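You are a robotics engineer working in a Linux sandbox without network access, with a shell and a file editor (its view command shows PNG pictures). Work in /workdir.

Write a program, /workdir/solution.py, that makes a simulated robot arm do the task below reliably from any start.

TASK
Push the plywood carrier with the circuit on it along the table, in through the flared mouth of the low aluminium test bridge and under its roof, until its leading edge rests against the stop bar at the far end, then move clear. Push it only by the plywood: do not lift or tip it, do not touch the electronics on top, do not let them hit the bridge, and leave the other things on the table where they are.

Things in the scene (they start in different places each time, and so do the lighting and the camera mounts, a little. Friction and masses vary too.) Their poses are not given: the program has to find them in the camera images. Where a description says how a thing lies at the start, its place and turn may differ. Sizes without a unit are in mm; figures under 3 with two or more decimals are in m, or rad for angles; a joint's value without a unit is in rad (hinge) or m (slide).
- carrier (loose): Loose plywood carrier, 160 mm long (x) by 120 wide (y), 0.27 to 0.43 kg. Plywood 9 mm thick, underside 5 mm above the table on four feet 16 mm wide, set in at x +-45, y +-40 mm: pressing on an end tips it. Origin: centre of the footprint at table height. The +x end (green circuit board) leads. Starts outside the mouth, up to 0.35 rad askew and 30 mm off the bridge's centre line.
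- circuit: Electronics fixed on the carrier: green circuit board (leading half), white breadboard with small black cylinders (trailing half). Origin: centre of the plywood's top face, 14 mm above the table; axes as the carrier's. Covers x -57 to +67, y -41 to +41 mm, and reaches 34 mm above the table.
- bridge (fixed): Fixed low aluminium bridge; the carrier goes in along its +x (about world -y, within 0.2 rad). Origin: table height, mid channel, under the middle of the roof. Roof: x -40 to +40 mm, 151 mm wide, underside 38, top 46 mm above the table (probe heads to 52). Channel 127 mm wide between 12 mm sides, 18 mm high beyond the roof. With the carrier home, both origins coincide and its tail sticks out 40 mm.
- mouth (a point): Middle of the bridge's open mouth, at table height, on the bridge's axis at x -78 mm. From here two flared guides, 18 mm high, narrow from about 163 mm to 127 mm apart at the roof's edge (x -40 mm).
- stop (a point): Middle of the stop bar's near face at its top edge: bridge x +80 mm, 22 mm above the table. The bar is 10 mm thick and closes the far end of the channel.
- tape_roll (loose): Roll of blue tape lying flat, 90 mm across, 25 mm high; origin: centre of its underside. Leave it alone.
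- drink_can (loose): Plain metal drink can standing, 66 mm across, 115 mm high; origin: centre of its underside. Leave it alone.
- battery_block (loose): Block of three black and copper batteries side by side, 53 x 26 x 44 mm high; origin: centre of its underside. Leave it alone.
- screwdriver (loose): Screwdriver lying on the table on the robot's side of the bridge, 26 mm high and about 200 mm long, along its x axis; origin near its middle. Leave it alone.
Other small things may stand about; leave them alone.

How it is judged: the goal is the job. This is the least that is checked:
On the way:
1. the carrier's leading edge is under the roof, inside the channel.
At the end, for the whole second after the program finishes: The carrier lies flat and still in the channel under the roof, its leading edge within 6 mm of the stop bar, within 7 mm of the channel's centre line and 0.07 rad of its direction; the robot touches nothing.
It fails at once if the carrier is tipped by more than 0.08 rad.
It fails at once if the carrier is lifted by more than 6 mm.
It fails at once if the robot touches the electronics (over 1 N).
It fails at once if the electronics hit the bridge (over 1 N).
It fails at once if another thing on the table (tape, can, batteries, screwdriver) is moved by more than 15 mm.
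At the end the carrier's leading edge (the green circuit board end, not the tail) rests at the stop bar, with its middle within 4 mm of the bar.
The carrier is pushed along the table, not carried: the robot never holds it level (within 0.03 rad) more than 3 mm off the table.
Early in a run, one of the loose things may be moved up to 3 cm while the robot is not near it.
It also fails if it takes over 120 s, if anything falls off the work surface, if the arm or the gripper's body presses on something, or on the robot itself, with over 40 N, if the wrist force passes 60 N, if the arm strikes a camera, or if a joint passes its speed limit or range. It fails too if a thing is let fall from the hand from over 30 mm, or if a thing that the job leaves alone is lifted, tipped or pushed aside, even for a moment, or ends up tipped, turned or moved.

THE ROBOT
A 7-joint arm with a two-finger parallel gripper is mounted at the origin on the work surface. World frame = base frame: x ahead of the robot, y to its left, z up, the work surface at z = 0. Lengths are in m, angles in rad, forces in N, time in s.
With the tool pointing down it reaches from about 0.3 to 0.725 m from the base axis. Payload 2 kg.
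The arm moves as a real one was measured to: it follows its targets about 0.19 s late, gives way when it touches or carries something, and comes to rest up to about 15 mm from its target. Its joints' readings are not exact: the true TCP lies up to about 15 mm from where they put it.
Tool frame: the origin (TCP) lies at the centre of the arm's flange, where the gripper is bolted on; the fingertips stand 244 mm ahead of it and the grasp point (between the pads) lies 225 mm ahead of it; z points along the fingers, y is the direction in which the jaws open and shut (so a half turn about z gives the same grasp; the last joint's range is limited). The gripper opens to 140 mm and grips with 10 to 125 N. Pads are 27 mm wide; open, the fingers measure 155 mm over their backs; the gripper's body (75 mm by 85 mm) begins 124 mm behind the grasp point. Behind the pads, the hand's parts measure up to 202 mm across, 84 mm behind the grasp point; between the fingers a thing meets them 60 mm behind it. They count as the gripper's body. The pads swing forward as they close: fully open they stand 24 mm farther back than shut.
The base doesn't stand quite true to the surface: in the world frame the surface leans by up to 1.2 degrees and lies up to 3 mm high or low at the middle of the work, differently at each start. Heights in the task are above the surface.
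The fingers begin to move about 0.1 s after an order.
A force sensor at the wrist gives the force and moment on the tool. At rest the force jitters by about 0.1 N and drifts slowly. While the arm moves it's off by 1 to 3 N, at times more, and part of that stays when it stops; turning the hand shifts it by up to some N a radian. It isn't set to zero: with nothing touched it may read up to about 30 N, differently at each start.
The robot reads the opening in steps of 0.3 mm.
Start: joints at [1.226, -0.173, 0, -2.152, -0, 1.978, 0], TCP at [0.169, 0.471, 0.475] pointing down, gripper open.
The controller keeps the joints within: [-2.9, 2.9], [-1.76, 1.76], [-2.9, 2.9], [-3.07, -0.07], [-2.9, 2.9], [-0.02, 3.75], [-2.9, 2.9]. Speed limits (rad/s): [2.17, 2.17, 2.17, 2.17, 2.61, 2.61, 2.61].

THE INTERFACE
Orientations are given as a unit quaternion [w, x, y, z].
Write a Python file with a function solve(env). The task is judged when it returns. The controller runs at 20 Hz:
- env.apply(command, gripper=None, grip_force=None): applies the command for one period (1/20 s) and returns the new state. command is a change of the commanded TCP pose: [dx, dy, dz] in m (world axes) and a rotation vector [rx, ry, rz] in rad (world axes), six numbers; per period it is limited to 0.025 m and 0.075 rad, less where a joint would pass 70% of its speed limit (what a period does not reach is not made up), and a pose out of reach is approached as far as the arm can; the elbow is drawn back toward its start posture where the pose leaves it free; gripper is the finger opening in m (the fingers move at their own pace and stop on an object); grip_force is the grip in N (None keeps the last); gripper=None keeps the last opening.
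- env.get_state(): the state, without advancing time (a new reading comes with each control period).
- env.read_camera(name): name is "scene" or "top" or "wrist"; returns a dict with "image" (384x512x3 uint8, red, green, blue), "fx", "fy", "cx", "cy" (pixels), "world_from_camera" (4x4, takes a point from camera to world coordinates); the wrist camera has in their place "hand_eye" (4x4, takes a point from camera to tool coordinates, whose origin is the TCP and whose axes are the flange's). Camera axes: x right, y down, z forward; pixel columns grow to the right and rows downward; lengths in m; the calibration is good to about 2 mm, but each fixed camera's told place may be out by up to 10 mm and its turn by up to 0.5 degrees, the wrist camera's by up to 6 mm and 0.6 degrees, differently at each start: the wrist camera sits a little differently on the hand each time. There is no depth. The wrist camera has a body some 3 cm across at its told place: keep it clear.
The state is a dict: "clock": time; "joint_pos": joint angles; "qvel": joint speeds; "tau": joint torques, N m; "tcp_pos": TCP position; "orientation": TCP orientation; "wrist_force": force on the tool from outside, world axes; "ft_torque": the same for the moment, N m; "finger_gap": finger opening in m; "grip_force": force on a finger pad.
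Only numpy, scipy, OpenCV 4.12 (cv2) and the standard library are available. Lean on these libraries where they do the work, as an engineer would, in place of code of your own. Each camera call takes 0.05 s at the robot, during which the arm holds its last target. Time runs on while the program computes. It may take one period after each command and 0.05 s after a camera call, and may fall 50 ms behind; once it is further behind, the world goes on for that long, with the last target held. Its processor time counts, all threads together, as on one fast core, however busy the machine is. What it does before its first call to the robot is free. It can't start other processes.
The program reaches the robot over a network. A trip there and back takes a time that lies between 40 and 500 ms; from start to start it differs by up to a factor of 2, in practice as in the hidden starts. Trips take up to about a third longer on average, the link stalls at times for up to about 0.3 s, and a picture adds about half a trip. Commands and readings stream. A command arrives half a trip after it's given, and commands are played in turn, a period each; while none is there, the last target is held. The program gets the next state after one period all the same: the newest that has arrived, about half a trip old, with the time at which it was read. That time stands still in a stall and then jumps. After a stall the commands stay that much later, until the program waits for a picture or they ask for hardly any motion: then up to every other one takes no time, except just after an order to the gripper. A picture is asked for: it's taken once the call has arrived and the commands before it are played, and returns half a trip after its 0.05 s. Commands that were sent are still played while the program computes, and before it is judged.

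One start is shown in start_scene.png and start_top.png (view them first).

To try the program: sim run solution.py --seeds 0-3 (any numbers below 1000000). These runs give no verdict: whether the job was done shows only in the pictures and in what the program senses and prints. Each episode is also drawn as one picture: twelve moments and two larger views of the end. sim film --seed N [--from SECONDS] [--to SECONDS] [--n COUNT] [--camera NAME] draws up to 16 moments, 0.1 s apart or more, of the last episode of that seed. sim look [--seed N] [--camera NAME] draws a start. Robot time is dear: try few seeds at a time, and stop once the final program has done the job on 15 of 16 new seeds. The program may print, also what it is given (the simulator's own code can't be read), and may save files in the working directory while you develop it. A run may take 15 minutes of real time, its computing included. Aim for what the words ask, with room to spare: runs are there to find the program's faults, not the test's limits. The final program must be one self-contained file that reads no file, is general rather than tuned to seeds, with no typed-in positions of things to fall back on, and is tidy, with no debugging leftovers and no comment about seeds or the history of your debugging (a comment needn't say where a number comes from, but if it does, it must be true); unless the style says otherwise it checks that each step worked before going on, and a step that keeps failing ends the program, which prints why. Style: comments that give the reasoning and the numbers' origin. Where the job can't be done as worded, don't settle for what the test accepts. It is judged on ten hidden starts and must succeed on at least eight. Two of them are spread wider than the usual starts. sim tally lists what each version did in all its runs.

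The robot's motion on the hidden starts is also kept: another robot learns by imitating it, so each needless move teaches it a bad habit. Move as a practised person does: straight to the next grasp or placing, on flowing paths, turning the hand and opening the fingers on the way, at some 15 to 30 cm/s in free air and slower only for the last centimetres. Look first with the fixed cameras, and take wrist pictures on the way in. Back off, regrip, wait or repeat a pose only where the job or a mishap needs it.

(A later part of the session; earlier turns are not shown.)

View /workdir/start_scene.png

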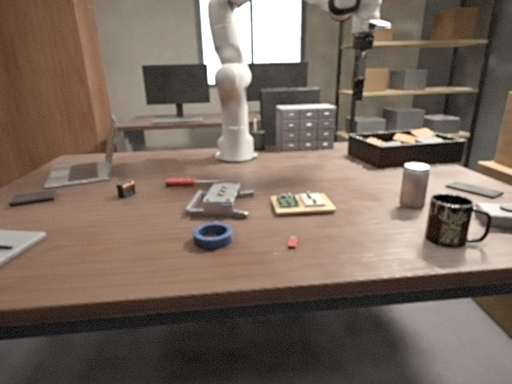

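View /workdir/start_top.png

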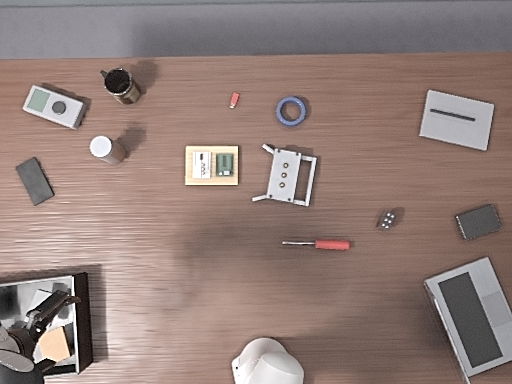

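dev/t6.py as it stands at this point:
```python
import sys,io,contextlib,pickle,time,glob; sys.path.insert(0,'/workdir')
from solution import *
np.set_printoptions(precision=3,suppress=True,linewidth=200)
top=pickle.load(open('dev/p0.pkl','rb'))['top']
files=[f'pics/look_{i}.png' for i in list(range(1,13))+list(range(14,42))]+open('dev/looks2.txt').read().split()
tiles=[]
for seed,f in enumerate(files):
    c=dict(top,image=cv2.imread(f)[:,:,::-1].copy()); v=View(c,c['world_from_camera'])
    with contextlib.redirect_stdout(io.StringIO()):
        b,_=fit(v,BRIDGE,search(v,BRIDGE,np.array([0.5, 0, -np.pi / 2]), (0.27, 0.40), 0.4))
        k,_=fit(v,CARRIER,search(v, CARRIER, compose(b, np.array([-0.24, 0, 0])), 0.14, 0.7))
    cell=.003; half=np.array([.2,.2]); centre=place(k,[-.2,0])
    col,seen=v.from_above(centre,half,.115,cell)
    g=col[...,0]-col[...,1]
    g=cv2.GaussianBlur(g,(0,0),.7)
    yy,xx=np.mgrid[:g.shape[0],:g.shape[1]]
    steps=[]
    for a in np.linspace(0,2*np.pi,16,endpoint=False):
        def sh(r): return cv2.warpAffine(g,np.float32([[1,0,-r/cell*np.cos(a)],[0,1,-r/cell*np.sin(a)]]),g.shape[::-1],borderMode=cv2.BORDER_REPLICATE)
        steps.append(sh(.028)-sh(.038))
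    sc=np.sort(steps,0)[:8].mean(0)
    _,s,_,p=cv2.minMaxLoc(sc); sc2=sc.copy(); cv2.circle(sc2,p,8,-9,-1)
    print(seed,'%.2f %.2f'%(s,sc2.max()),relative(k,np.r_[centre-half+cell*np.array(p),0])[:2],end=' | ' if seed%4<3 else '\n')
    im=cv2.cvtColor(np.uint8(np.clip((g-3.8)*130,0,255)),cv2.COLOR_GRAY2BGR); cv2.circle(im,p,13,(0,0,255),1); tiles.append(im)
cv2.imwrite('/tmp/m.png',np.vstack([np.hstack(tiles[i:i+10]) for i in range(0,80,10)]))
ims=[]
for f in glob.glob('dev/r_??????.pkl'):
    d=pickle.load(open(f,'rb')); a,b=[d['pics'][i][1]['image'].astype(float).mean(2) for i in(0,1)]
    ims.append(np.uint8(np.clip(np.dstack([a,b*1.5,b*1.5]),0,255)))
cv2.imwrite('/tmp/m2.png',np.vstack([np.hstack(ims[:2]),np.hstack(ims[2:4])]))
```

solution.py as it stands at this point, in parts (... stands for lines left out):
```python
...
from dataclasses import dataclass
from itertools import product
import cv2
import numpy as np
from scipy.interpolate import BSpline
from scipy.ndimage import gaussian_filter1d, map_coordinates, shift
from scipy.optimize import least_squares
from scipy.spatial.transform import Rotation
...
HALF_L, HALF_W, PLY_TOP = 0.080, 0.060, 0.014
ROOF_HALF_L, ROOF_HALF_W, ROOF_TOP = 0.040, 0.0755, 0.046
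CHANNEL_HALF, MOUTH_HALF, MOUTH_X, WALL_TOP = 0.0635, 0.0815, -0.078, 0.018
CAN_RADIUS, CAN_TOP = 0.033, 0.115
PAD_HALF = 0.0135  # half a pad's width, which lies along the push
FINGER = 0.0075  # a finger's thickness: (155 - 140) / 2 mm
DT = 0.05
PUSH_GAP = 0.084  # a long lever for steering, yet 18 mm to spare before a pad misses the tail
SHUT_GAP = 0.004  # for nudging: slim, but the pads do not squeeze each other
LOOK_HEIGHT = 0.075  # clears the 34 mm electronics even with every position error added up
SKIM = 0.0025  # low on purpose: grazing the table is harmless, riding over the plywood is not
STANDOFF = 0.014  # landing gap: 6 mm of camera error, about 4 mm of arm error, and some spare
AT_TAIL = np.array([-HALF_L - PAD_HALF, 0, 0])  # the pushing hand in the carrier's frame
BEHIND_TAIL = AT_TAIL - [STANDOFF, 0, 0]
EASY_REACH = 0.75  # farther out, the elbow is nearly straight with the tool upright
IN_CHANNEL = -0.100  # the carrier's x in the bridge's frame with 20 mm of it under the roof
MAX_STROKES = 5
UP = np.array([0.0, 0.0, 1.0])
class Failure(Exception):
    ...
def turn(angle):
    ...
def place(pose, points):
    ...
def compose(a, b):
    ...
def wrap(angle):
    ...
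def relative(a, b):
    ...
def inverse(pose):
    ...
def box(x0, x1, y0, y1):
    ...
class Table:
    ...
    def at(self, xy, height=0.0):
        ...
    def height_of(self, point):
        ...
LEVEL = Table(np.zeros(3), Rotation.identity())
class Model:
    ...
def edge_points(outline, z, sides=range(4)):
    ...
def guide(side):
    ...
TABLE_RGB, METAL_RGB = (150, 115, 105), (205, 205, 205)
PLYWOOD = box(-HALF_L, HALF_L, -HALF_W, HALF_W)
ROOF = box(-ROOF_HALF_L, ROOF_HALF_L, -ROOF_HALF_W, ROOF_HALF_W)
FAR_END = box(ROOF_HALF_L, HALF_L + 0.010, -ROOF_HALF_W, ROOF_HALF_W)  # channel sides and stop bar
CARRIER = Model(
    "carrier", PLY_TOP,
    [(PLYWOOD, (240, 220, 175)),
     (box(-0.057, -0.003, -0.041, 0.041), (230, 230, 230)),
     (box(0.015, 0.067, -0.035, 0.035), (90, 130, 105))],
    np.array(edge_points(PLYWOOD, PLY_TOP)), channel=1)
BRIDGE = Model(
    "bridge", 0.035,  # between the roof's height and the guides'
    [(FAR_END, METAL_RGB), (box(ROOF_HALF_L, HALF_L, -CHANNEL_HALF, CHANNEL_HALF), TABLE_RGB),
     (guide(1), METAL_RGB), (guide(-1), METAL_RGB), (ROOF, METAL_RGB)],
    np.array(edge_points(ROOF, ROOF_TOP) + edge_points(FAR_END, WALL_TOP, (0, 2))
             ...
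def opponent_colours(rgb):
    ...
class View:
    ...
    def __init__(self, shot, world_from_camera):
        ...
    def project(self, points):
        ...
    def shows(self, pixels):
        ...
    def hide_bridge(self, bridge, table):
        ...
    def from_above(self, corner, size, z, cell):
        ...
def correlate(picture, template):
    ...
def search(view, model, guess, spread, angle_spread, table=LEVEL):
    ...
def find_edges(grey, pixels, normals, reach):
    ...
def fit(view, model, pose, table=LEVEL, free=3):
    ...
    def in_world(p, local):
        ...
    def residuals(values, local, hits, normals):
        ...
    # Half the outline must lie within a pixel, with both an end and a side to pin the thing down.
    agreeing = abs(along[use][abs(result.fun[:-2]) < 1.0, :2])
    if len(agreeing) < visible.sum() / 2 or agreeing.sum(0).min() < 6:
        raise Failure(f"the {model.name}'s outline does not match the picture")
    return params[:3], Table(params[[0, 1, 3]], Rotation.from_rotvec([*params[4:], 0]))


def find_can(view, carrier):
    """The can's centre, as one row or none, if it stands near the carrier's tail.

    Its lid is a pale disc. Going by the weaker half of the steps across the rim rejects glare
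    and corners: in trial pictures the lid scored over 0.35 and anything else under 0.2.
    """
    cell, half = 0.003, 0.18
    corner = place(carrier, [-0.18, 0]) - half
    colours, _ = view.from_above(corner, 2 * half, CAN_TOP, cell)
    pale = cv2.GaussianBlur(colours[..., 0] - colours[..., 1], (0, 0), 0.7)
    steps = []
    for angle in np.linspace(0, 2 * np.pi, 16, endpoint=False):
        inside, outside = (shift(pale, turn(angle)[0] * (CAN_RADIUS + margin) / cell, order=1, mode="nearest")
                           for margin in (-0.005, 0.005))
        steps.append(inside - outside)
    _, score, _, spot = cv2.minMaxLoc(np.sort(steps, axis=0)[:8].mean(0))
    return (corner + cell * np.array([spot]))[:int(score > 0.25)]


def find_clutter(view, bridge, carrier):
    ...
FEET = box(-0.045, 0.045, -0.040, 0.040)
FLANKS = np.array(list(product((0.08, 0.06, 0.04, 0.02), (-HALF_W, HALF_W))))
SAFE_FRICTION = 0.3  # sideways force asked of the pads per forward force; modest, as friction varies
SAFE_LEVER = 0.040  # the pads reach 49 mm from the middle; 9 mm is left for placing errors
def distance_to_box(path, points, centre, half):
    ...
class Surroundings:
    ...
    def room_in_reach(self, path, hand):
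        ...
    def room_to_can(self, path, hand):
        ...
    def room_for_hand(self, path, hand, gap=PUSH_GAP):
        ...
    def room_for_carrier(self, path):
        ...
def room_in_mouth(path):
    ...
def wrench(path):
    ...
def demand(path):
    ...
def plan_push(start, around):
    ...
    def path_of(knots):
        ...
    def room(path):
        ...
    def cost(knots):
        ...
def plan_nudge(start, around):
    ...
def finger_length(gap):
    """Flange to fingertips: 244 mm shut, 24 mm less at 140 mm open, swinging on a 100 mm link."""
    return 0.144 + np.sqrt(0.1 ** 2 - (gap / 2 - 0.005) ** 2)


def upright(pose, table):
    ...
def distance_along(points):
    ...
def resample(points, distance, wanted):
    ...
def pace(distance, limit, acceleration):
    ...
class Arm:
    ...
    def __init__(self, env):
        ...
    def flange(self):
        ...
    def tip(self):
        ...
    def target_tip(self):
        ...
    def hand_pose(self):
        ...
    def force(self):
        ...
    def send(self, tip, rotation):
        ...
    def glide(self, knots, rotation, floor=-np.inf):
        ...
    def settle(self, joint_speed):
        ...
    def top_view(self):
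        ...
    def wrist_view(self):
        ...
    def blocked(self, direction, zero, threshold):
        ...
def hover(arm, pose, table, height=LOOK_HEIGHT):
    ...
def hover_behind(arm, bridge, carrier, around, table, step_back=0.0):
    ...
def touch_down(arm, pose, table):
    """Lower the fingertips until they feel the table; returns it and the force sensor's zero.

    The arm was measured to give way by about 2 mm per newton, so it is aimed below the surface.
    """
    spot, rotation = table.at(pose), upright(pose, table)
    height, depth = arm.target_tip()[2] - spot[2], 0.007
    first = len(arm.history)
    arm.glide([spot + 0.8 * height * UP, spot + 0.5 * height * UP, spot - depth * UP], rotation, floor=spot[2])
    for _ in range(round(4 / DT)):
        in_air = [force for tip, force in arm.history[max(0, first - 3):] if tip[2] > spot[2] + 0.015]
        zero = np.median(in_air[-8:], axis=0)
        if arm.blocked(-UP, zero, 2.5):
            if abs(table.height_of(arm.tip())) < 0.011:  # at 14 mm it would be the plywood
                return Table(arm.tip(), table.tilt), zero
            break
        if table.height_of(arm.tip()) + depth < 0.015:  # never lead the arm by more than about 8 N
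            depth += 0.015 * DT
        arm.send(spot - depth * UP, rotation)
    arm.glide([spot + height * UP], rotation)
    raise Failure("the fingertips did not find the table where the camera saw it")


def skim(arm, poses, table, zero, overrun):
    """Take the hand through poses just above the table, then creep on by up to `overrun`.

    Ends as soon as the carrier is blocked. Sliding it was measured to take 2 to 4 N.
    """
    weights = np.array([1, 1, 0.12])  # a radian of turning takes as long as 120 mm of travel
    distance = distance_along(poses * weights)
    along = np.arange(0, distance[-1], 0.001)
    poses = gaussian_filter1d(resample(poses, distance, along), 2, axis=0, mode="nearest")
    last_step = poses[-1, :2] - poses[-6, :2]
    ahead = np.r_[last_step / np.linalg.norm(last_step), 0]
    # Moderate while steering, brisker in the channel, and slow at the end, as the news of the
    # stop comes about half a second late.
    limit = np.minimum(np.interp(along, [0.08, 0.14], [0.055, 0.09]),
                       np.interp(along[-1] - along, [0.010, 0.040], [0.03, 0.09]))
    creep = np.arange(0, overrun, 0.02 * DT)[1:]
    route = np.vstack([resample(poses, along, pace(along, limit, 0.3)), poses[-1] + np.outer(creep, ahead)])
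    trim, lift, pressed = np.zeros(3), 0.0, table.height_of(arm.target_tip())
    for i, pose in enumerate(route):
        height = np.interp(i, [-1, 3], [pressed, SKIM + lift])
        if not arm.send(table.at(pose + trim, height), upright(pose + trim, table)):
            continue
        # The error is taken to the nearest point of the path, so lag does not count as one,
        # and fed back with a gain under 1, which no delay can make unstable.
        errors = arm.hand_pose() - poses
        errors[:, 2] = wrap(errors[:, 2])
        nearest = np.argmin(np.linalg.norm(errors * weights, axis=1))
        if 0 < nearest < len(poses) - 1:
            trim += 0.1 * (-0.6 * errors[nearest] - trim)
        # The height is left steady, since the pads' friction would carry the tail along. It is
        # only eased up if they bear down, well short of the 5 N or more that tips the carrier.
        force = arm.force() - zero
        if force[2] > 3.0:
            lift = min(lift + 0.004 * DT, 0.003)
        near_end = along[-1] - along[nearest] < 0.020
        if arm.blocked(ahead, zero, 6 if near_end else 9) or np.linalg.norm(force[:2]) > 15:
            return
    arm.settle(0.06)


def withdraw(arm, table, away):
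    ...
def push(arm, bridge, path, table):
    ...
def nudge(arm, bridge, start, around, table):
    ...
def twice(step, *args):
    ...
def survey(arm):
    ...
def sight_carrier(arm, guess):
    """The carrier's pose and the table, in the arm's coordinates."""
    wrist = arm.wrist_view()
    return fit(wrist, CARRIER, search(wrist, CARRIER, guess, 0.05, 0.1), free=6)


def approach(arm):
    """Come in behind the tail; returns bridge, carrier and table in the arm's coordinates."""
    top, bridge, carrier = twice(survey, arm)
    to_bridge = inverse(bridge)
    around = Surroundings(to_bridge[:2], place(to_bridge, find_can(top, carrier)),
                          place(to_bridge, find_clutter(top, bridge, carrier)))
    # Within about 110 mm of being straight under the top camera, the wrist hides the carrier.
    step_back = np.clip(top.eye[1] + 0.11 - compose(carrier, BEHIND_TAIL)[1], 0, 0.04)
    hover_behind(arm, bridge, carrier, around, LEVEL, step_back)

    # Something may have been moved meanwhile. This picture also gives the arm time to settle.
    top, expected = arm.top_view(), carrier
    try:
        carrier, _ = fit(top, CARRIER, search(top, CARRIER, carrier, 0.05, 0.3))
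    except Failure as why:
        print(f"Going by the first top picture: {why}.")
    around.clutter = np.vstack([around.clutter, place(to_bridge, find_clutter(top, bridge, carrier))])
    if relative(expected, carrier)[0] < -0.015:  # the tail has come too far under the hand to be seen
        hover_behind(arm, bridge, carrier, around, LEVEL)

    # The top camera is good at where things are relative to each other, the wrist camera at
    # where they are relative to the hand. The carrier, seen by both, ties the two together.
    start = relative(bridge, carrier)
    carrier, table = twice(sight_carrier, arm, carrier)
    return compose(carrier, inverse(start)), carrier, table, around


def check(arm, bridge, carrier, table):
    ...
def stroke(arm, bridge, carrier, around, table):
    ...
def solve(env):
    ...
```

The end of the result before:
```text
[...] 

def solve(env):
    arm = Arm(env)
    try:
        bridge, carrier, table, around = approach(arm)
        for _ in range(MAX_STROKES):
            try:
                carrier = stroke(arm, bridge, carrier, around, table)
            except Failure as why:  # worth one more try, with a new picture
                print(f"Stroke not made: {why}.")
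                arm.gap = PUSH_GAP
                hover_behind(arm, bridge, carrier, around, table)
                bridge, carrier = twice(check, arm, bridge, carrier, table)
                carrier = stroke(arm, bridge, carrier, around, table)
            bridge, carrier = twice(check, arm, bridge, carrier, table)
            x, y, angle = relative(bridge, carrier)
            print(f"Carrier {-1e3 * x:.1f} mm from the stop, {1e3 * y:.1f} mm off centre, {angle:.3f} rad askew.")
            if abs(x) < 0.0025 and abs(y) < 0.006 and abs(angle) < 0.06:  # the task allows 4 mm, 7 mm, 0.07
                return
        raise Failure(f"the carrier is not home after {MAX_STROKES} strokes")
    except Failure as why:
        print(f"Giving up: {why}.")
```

```bash
cd /workdir; python3 - <<'E'
s=open('solution.py').read()
def rep(a,b):
    global s
    assert s.count(a)==1,a
    s=s.replace(a,b)
rep("def find_can(view, carrier):","def find_can(view, carrier, table=LEVEL):")
rep("view.from_above(corner, 2 * half, CAN_TOP, cell)","view.from_above(corner, 2 * half, table.at(carrier, CAN_TOP)[2], cell)")
rep("in trial pictures the lid scored over 0.35 and anything else under 0.2.","in top pictures a whole lid scored 0.35 or more, anything else under 0.2.")
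rep('''    """The carrier's pose and the table, in the arm's coordinates."""
    wrist = arm.wrist_view()
    return fit(wrist, CARRIER, search(wrist, CARRIER, guess, 0.05, 0.1), free=6)''','''    """The carrier's pose, the table and the can if it shows, in the arm's coordinates."""
    wrist = arm.wrist_view()
    carrier, table = fit(wrist, CARRIER, search(wrist, CARRIER, guess, 0.05, 0.1), free=6)
    return carrier, table, find_can(wrist, carrier, table)''')
rep('''    carrier, table = twice(sight_carrier, arm, carrier)
    return compose(carrier, inverse(start)), carrier, table, around''','''    carrier, table, can = twice(sight_carrier, arm, carrier)
    bridge = compose(carrier, inverse(start))
    if len(can):  # it too may have been moved, and the arm now hides it from the top camera
        around.can = place(inverse(bridge), can)
    return bridge, carrier, table, around''')
rep("if abs(table.height_of(arm.tip())) < 0.011:  # at 14 mm it would be the plywood","if table.height_of(arm.tip()) < 0.009:  # any higher, and it is something lying on the table")
rep("to take 2 to 4 N","to take 1 to 4 N")
rep("24 mm less at 140 mm open, swinging on a 100 mm link.","24 mm less at 140 mm open; a 100 mm link's arc fits both.")
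open('solution.py','w').write(s)
E
cat > dev/t9.py <<'E'
import sys,pickle,time,glob; sys.path.insert(0,'/workdir')
from solution import *
np.set_printoptions(precision=4,suppress=True,linewidth=200)
class E:
    def __init__(s,p): s.p=p
    def get_state(s): return dict(s.p[2],qvel=np.zeros(7))
    def read_camera(s,n): return s.p[1]
for f in glob.glob('dev/r_??????.pkl'):
    d=pickle.load(open(f,'rb')); top,b,c=survey(Arm(E(d['pics'][0]))); can=find_can(top,c); t=time.process_time()
    c2,T,can2=sight_carrier(Arm(E(d['pics'][2])),c)
    print(f,place(inverse(c),can),place(inverse(c2),can2),'%.2f'%(time.process_time()-t))
E
OMP_NUM_THREADS=1 python3 dev/t9.py; python3 -m pyflakes solution.py 2>/dev/null; md5sum solution.py
```

```text
dev/r_388817.pkl [] [] 0.05
dev/r_341248.pkl [[-0.2305  0.0575]] [] 0.05
dev/r_397406.pkl [] [] 0.05
dev/r_366586.pkl [[-0.1564  0.0276]] [[-0.1582  0.0219]] 0.05
dev/r_370023.pkl [[-0.1617 -0.0541]] [] 0.05
dev/r_348160.pkl [[-0.2879 -0.0386]] [] 0.05
dev/r_381768.pkl [[-0.1803  0.0735]] [[-0.2298  0.1575]] 0.05
dev/r_406847.pkl [] [] 0.05
dev/r_373619.pkl [] [] 0.04
dev/r_387665.pkl [] [] 0.03
6b1d94aa42ff22b1c423d570aad0eb8c  solution.py
```

```bash
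cd /workdir; python3 - <<'E'
s=open('solution.py').read()
a='''    if len(can):  # it too may have been moved, and the arm now hides it from the top camera
        around.can = place(inverse(bridge), can)
'''
assert a in s
s=s.replace(a,'''    # The can may have been moved by 3 cm as well, and the arm now hides it from the top camera.
    # A lid seen farther than that from the first is only a pale gap between the finger links.
    can = place(inverse(bridge), can)
    if len(can) and len(around.can) and np.linalg.norm(can - around.can) < 0.04:
        around.can = np.vstack([around.can, can])
''')
open('solution.py','w').write(s)
E
sim run solution.py --seeds 1000-1003; sim run solution.py --seeds 1004-1007
```

```text
seed 1000: ran (13.07 s, 0.13 s of it while the program computed)
  peaks (forces smoothed over 0.04 s; joint_speed as a share of its limit): {'wrist_N': 12.57, 'joint_speed': 0.37}
  printed:
    Carrier -0.1 mm from the stop, -0.2 mm off centre, 0.001 rad askew.
seed 1001: ran (15.44 s, 0.16 s of it while the program computed)
  peaks (forces smoothed over 0.04 s; joint_speed as a share of its limit): {'wrist_N': 9.73, 'joint_speed': 0.27}
  printed:
    Carrier -0.2 mm from the stop, 1.0 mm off centre, -0.004 rad askew.
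seed 1002: ran (13.69 s, 0.14 s of it while the program computed)
  peaks (forces smoothed over 0.04 s; joint_speed as a share of its limit): {'wrist_N': 10.65, 'joint_speed': 0.23}
  printed:
    Carrier -0.0 mm from the stop, -4.2 mm off centre, -0.008 rad askew.
seed 1003: ran (13.99 s, 0.17 s of it while the program computed)
  peaks (forces smoothed over 0.04 s; joint_speed as a share of its limit): {'wrist_N': 9.9, 'joint_speed': 0.37}
  printed:
    Carrier -0.1 mm from the stop, 2.9 mm off centre, -0.001 rad askew.
seed 1000 drawn, picture: /workdir/pics/film_27_1000.png
seed 1001 drawn, picture: /workdir/pics/film_27_1001.png
seed 1002 drawn, picture: /workdir/pics/film_27_1002.png
seed 1003 drawn, picture: /workdir/pics/film_27_1003.png
4 run
seed 1004: ran (14.58 s, 0.16 s of it while the program computed)
  peaks (forces smoothed over 0.04 s; joint_speed as a share of its limit): {'wrist_N': 12.49, 'joint_speed': 0.35}
  printed:
    Carrier -0.0 mm from the stop, -2.6 mm off centre, -0.004 rad askew.
seed 1005: ran (13.8 s, 0.15 s of it while the program computed)
  peaks (forces smoothed over 0.04 s; joint_speed as a share of its limit): {'wrist_N': 10.6, 'joint_speed': 0.34}
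  printed:
    Carrier 0.8 mm from the stop, 3.6 mm off centre, -0.008 rad askew.
seed 1006: ran (12.51 s, 0.14 s of it while the program computed)
  peaks (forces smoothed over 0.04 s; joint_speed as a share of its limit): {'wrist_N': 10.28, 'joint_speed': 0.26}
  printed:
    Carrier 0.4 mm from the stop, -3.8 mm off centre, -0.002 rad askew.
seed 1007: ran (14.14 s, 0.2 s of it while the program computed)
  peaks (forces smoothed over 0.04 s; joint_speed as a share of its limit): {'wrist_N': 10.94, 'joint_speed': 0.26}
  printed:
    Carrier -0.1 mm from the stop, -3.1 mm off centre, -0.005 rad askew.
seed 1004 drawn, picture: /workdir/pics/film_31_1004.png
seed 1005 drawn, picture: /workdir/pics/film_31_1005.png
seed 1006 drawn, picture: /workdir/pics/film_31_1006.png
seed 1007 drawn, picture: /workdir/pics/film_31_1007.png
4 run
```

```bash
cd /workdir; sim run solution.py --seeds 1008-1011; sim run solution.py --seeds 1012-1015
python3 - <<'E'
import cv2,glob,numpy as np
for part,seeds in enumerate((range(1000,1008),range(1008,1016))):
    t=[]
    for s in seeds:
        im=cv2.imread(glob.glob(f'/workdir/pics/film_*_{s}.png')[0])
        a=im[0:225,0:300]; b=im[450:675,900:1200]
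        t.append(np.hstack([cv2.resize(a[85:175,50:300],None,fx=1.6,fy=1.6)[:144].copy()[:, :400], ]) )
        sc=np.vstack([cv2.resize(x[90:175,60:290],(400,148)) for x in (a,b)])
        w=cv2.resize(im[675:950,100:500],(430,296)); cv2.putText(w,str(s),(5,285),0,.7,(0,255,255),2); t[-1]=np.hstack([sc,w])
    cv2.imwrite(f'/tmp/f{part}.png',np.vstack([np.hstack(t[i:i+2]) for i in range(0,8,2)]))
E
```

View /tmp/f0.png

View /tmp/f1.png

```text
seed 1008: ran (12.75 s, 0.15 s of it while the program computed)
  peaks (forces smoothed over 0.04 s; joint_speed as a share of its limit): {'wrist_N': 11.47, 'joint_speed': 0.29}
  printed:
    Carrier 0.2 mm from the stop, -3.6 mm off centre, -0.003 rad askew.
seed 1009: ran (13.78 s, 0.08 s of it while the program computed)
  peaks (forces smoothed over 0.04 s; joint_speed as a share of its limit): {'wrist_N': 11.46, 'joint_speed': 0.29}
  printed:
    Carrier 0.2 mm from the stop, -3.5 mm off centre, -0.002 rad askew.
seed 1010: ran (12.42 s, 0.16 s of it while the program computed)
  peaks (forces smoothed over 0.04 s; joint_speed as a share of its limit): {'wrist_N': 11.02, 'joint_speed': 0.45}
  printed:
    Carrier -0.2 mm from the stop, 0.7 mm off centre, -0.003 rad askew.
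seed 1011: ran (14.78 s, 0.17 s of it while the program computed)
  peaks (forces smoothed over 0.04 s; joint_speed as a share of its limit): {'wrist_N': 11.02, 'joint_speed': 0.39}
  printed:
    Carrier -0.0 mm from the stop, 2.6 mm off centre, -0.002 rad askew.
seed 1008 drawn, picture: /workdir/pics/film_35_1008.png
seed 1009 drawn, picture: /workdir/pics/film_35_1009.png
seed 1010 drawn, picture: /workdir/pics/film_35_1010.png
seed 1011 drawn, picture: /workdir/pics/film_35_1011.png
4 run
seed 1012: ran (13.28 s, 0.14 s of it while the program computed)
  peaks (forces smoothed over 0.04 s; joint_speed as a share of its limit): {'wrist_N': 10.64, 'joint_speed': 0.3}
  printed:
    Carrier 0.1 mm from the stop, -3.7 mm off centre, -0.001 rad askew.
seed 1013: ran (13.57 s, 0.2 s of it while the program computed)
  peaks (forces smoothed over 0.04 s; joint_speed as a share of its limit): {'wrist_N': 11.76, 'joint_speed': 0.34}
  printed:
    Carrier 0.1 mm from the stop, 1.6 mm off centre, -0.003 rad askew.
seed 1014: ran (13.51 s, 0.14 s of it while the program computed)
  peaks (forces smoothed over 0.04 s; joint_speed as a share of its limit): {'wrist_N': 12.69, 'joint_speed': 0.45}
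  printed:
    Carrier -0.4 mm from the stop, 1.6 mm off centre, -0.004 rad askew.
seed 1015: ran (22.82 s, 0.19 s of it while the program computed)
  peaks (forces smoothed over 0.04 s; joint_speed as a share of its limit): {'wrist_N': 9.26, 'joint_speed': 0.32}
  printed:
    Carrier 243.1 mm from the stop, -66.3 mm off centre, 0.127 rad askew.
    Carrier 0.4 mm from the stop, 2.6 mm off centre, -0.006 rad askew.
seed 1012 drawn, picture: /workdir/pics/film_39_1012.png
seed 1013 drawn, picture: /workdir/pics/film_39_1013.png
seed 1014 drawn, picture: /workdir/pics/film_39_1014.png
seed 1015 drawn, picture: /workdir/pics/film_39_1015.png
4 run
```

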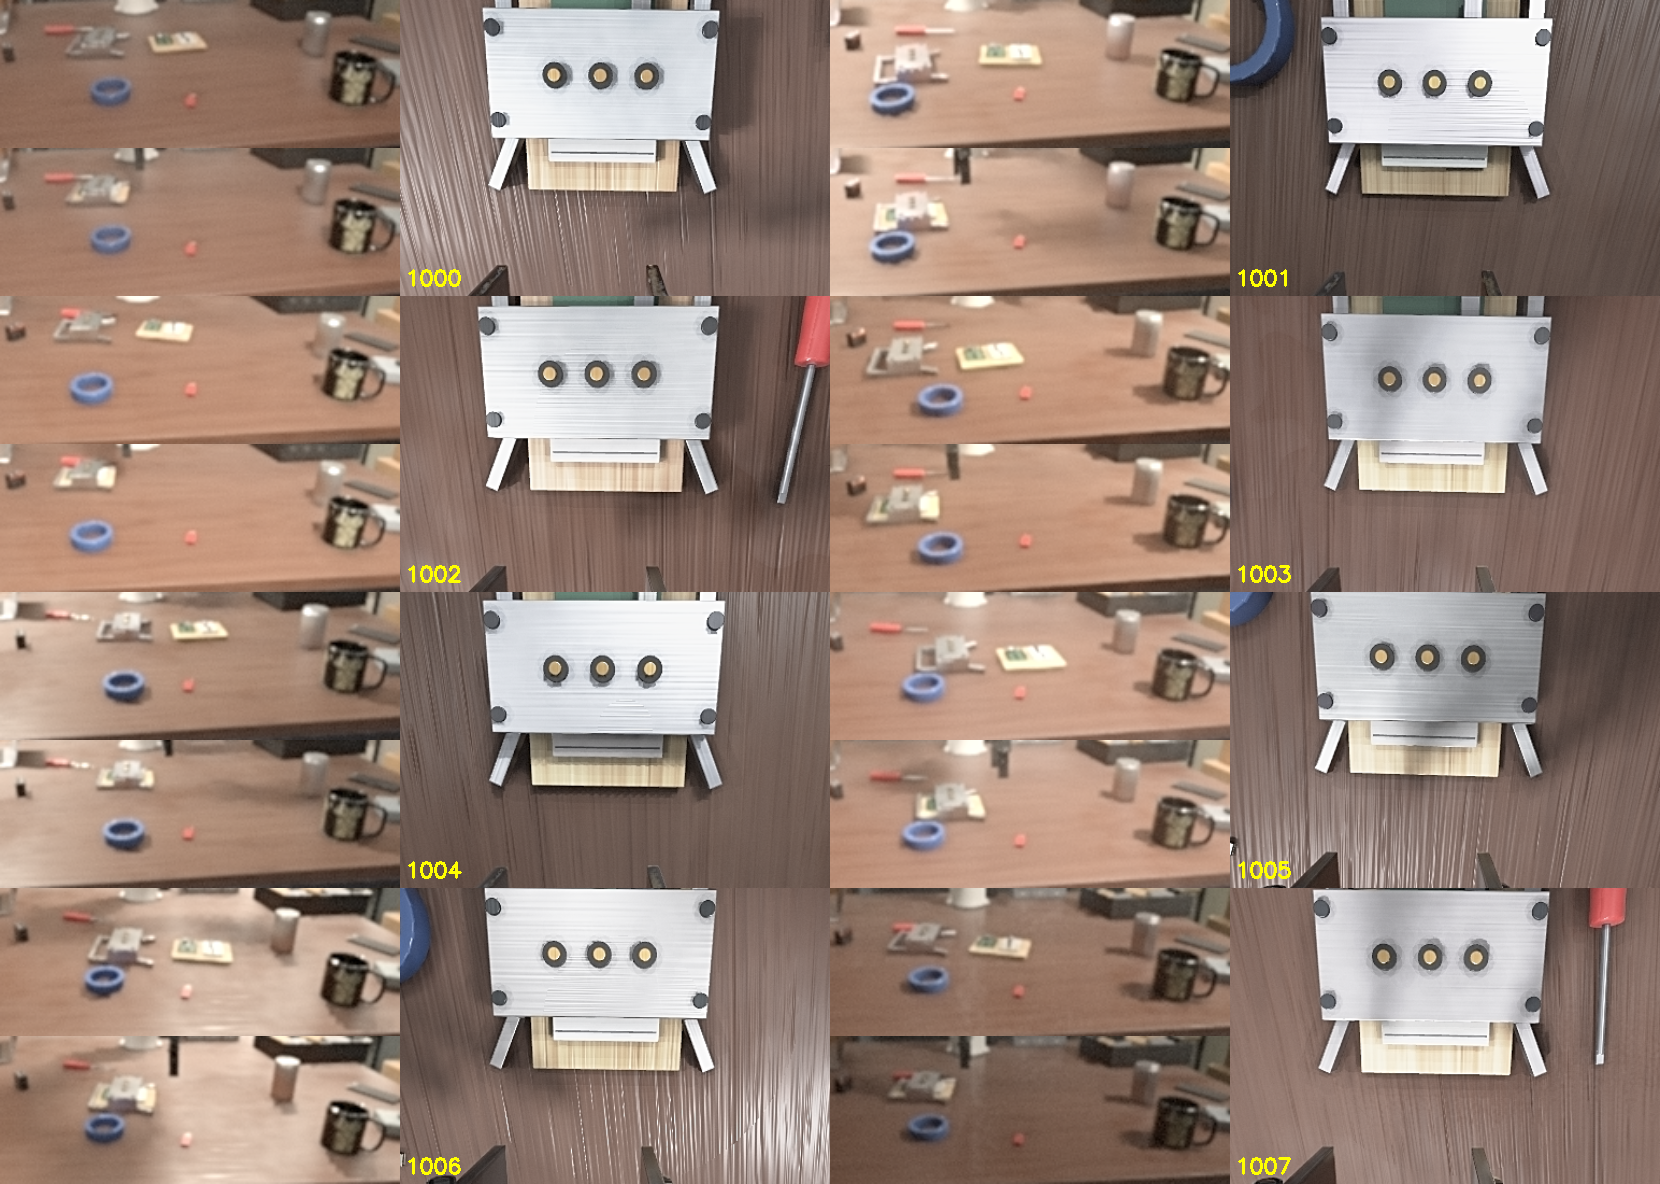

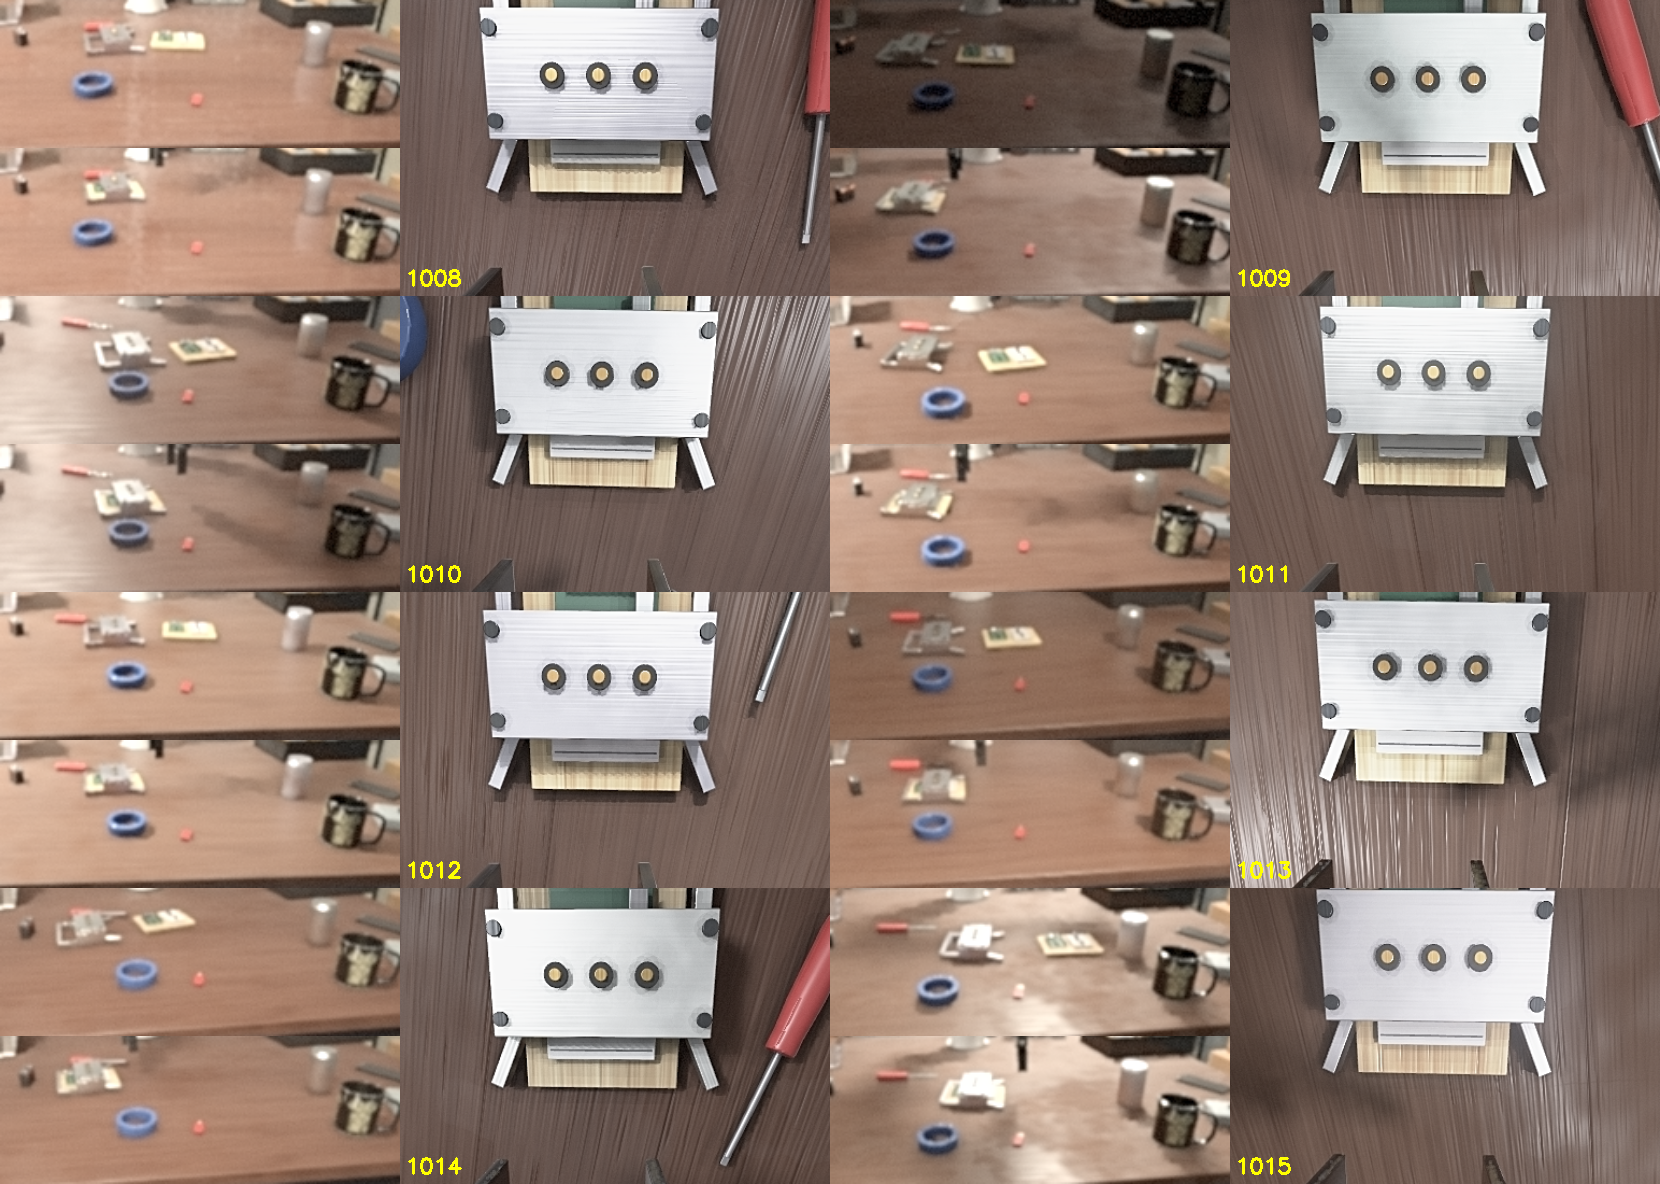

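```bash
cd /workdir; sim film --seed 1015 --from 3.5 --to 20 --n 16 --camera wrist; sim tally | tail -40; grep -nE "seed|dbg|debug|open\(|pickle" solution.py; rm -rf __pycache__; wc -l solution.py
```

```text
picture: /workdir/pics/part_1_1015.png
version 1, dev/probe0.py: 1 runs, on seeds 0; peak wrist force 0 N, highest fall 0 mm, largest shift of a thing to be left alone 0 mm
version 2, dev/probe1.py: 1 runs, on seeds 0; peak wrist force 14 N, highest fall 0 mm, largest shift of a thing to be left alone 0 mm
version 3, dev/rec.py: 4 runs, on seeds 0,9,13,35; peak wrist force 15 N, highest fall 0 mm, largest shift of a thing to be left alone 0 mm
version 4, dev/rec_h.py: 4 runs, on seeds 9,13,31,35; peak wrist force 16 N, highest fall 0 mm, largest shift of a thing to be left alone 0 mm
version 5, dev/rec.py: 10 runs, on seeds 9,13,55,59,75,79; peak wrist force 23 N, highest fall 0 mm, largest shift of a thing to be left alone 0 mm
version 6, dev/x_moved.py: 2 runs, on seeds 7; peak wrist force 20 N, highest fall 0 mm, largest shift of a thing to be left alone 0 mm
version 7, dev/x_skew.py: 1 runs, on seeds 32; peak wrist force 11 N, highest fall 0 mm, largest shift of a thing to be left alone 0 mm
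version 8, solution.py as it stands: 16 runs, on seeds 1000-1015; peak wrist force 13 N, highest fall 0 mm, largest shift of a thing to be left alone 0 mm
806 solution.py
```

View /workdir/pics/part_1_1015.png

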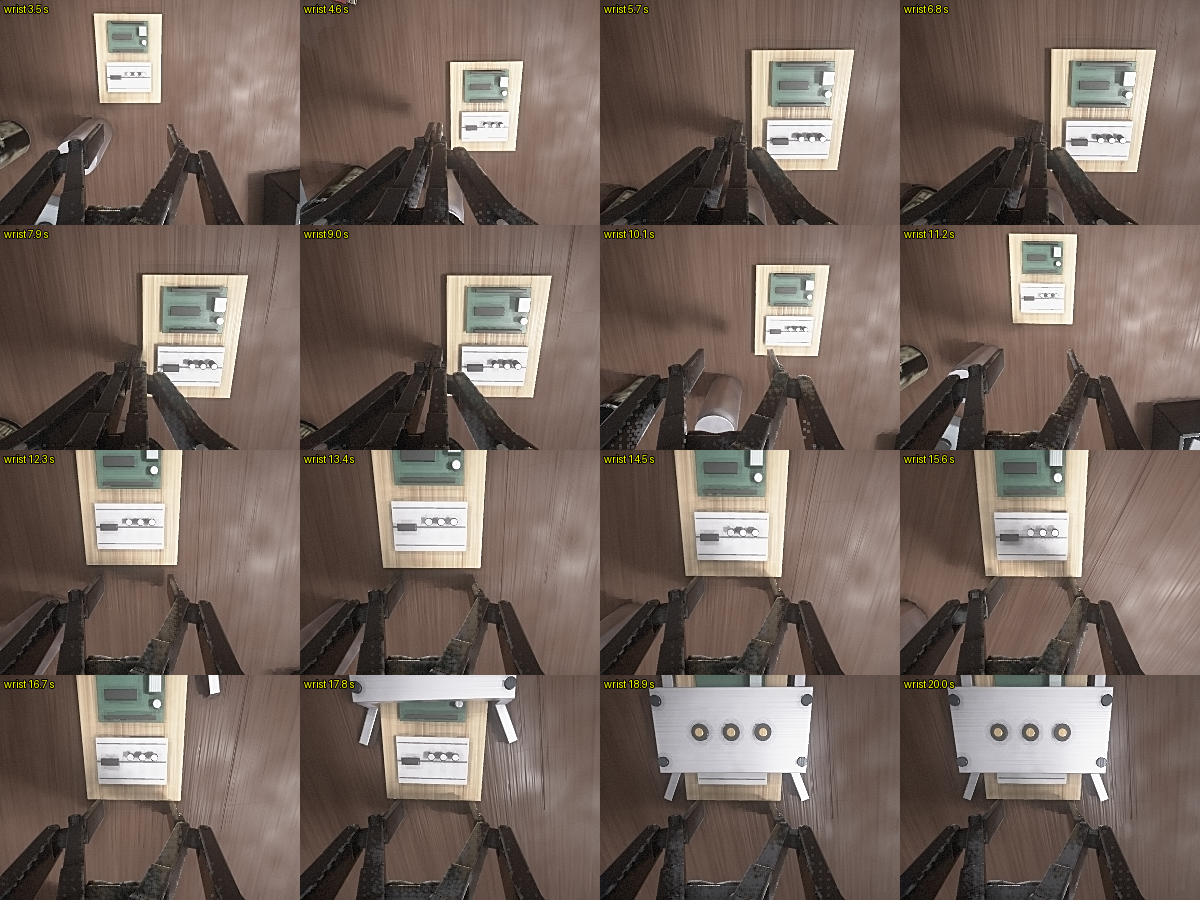

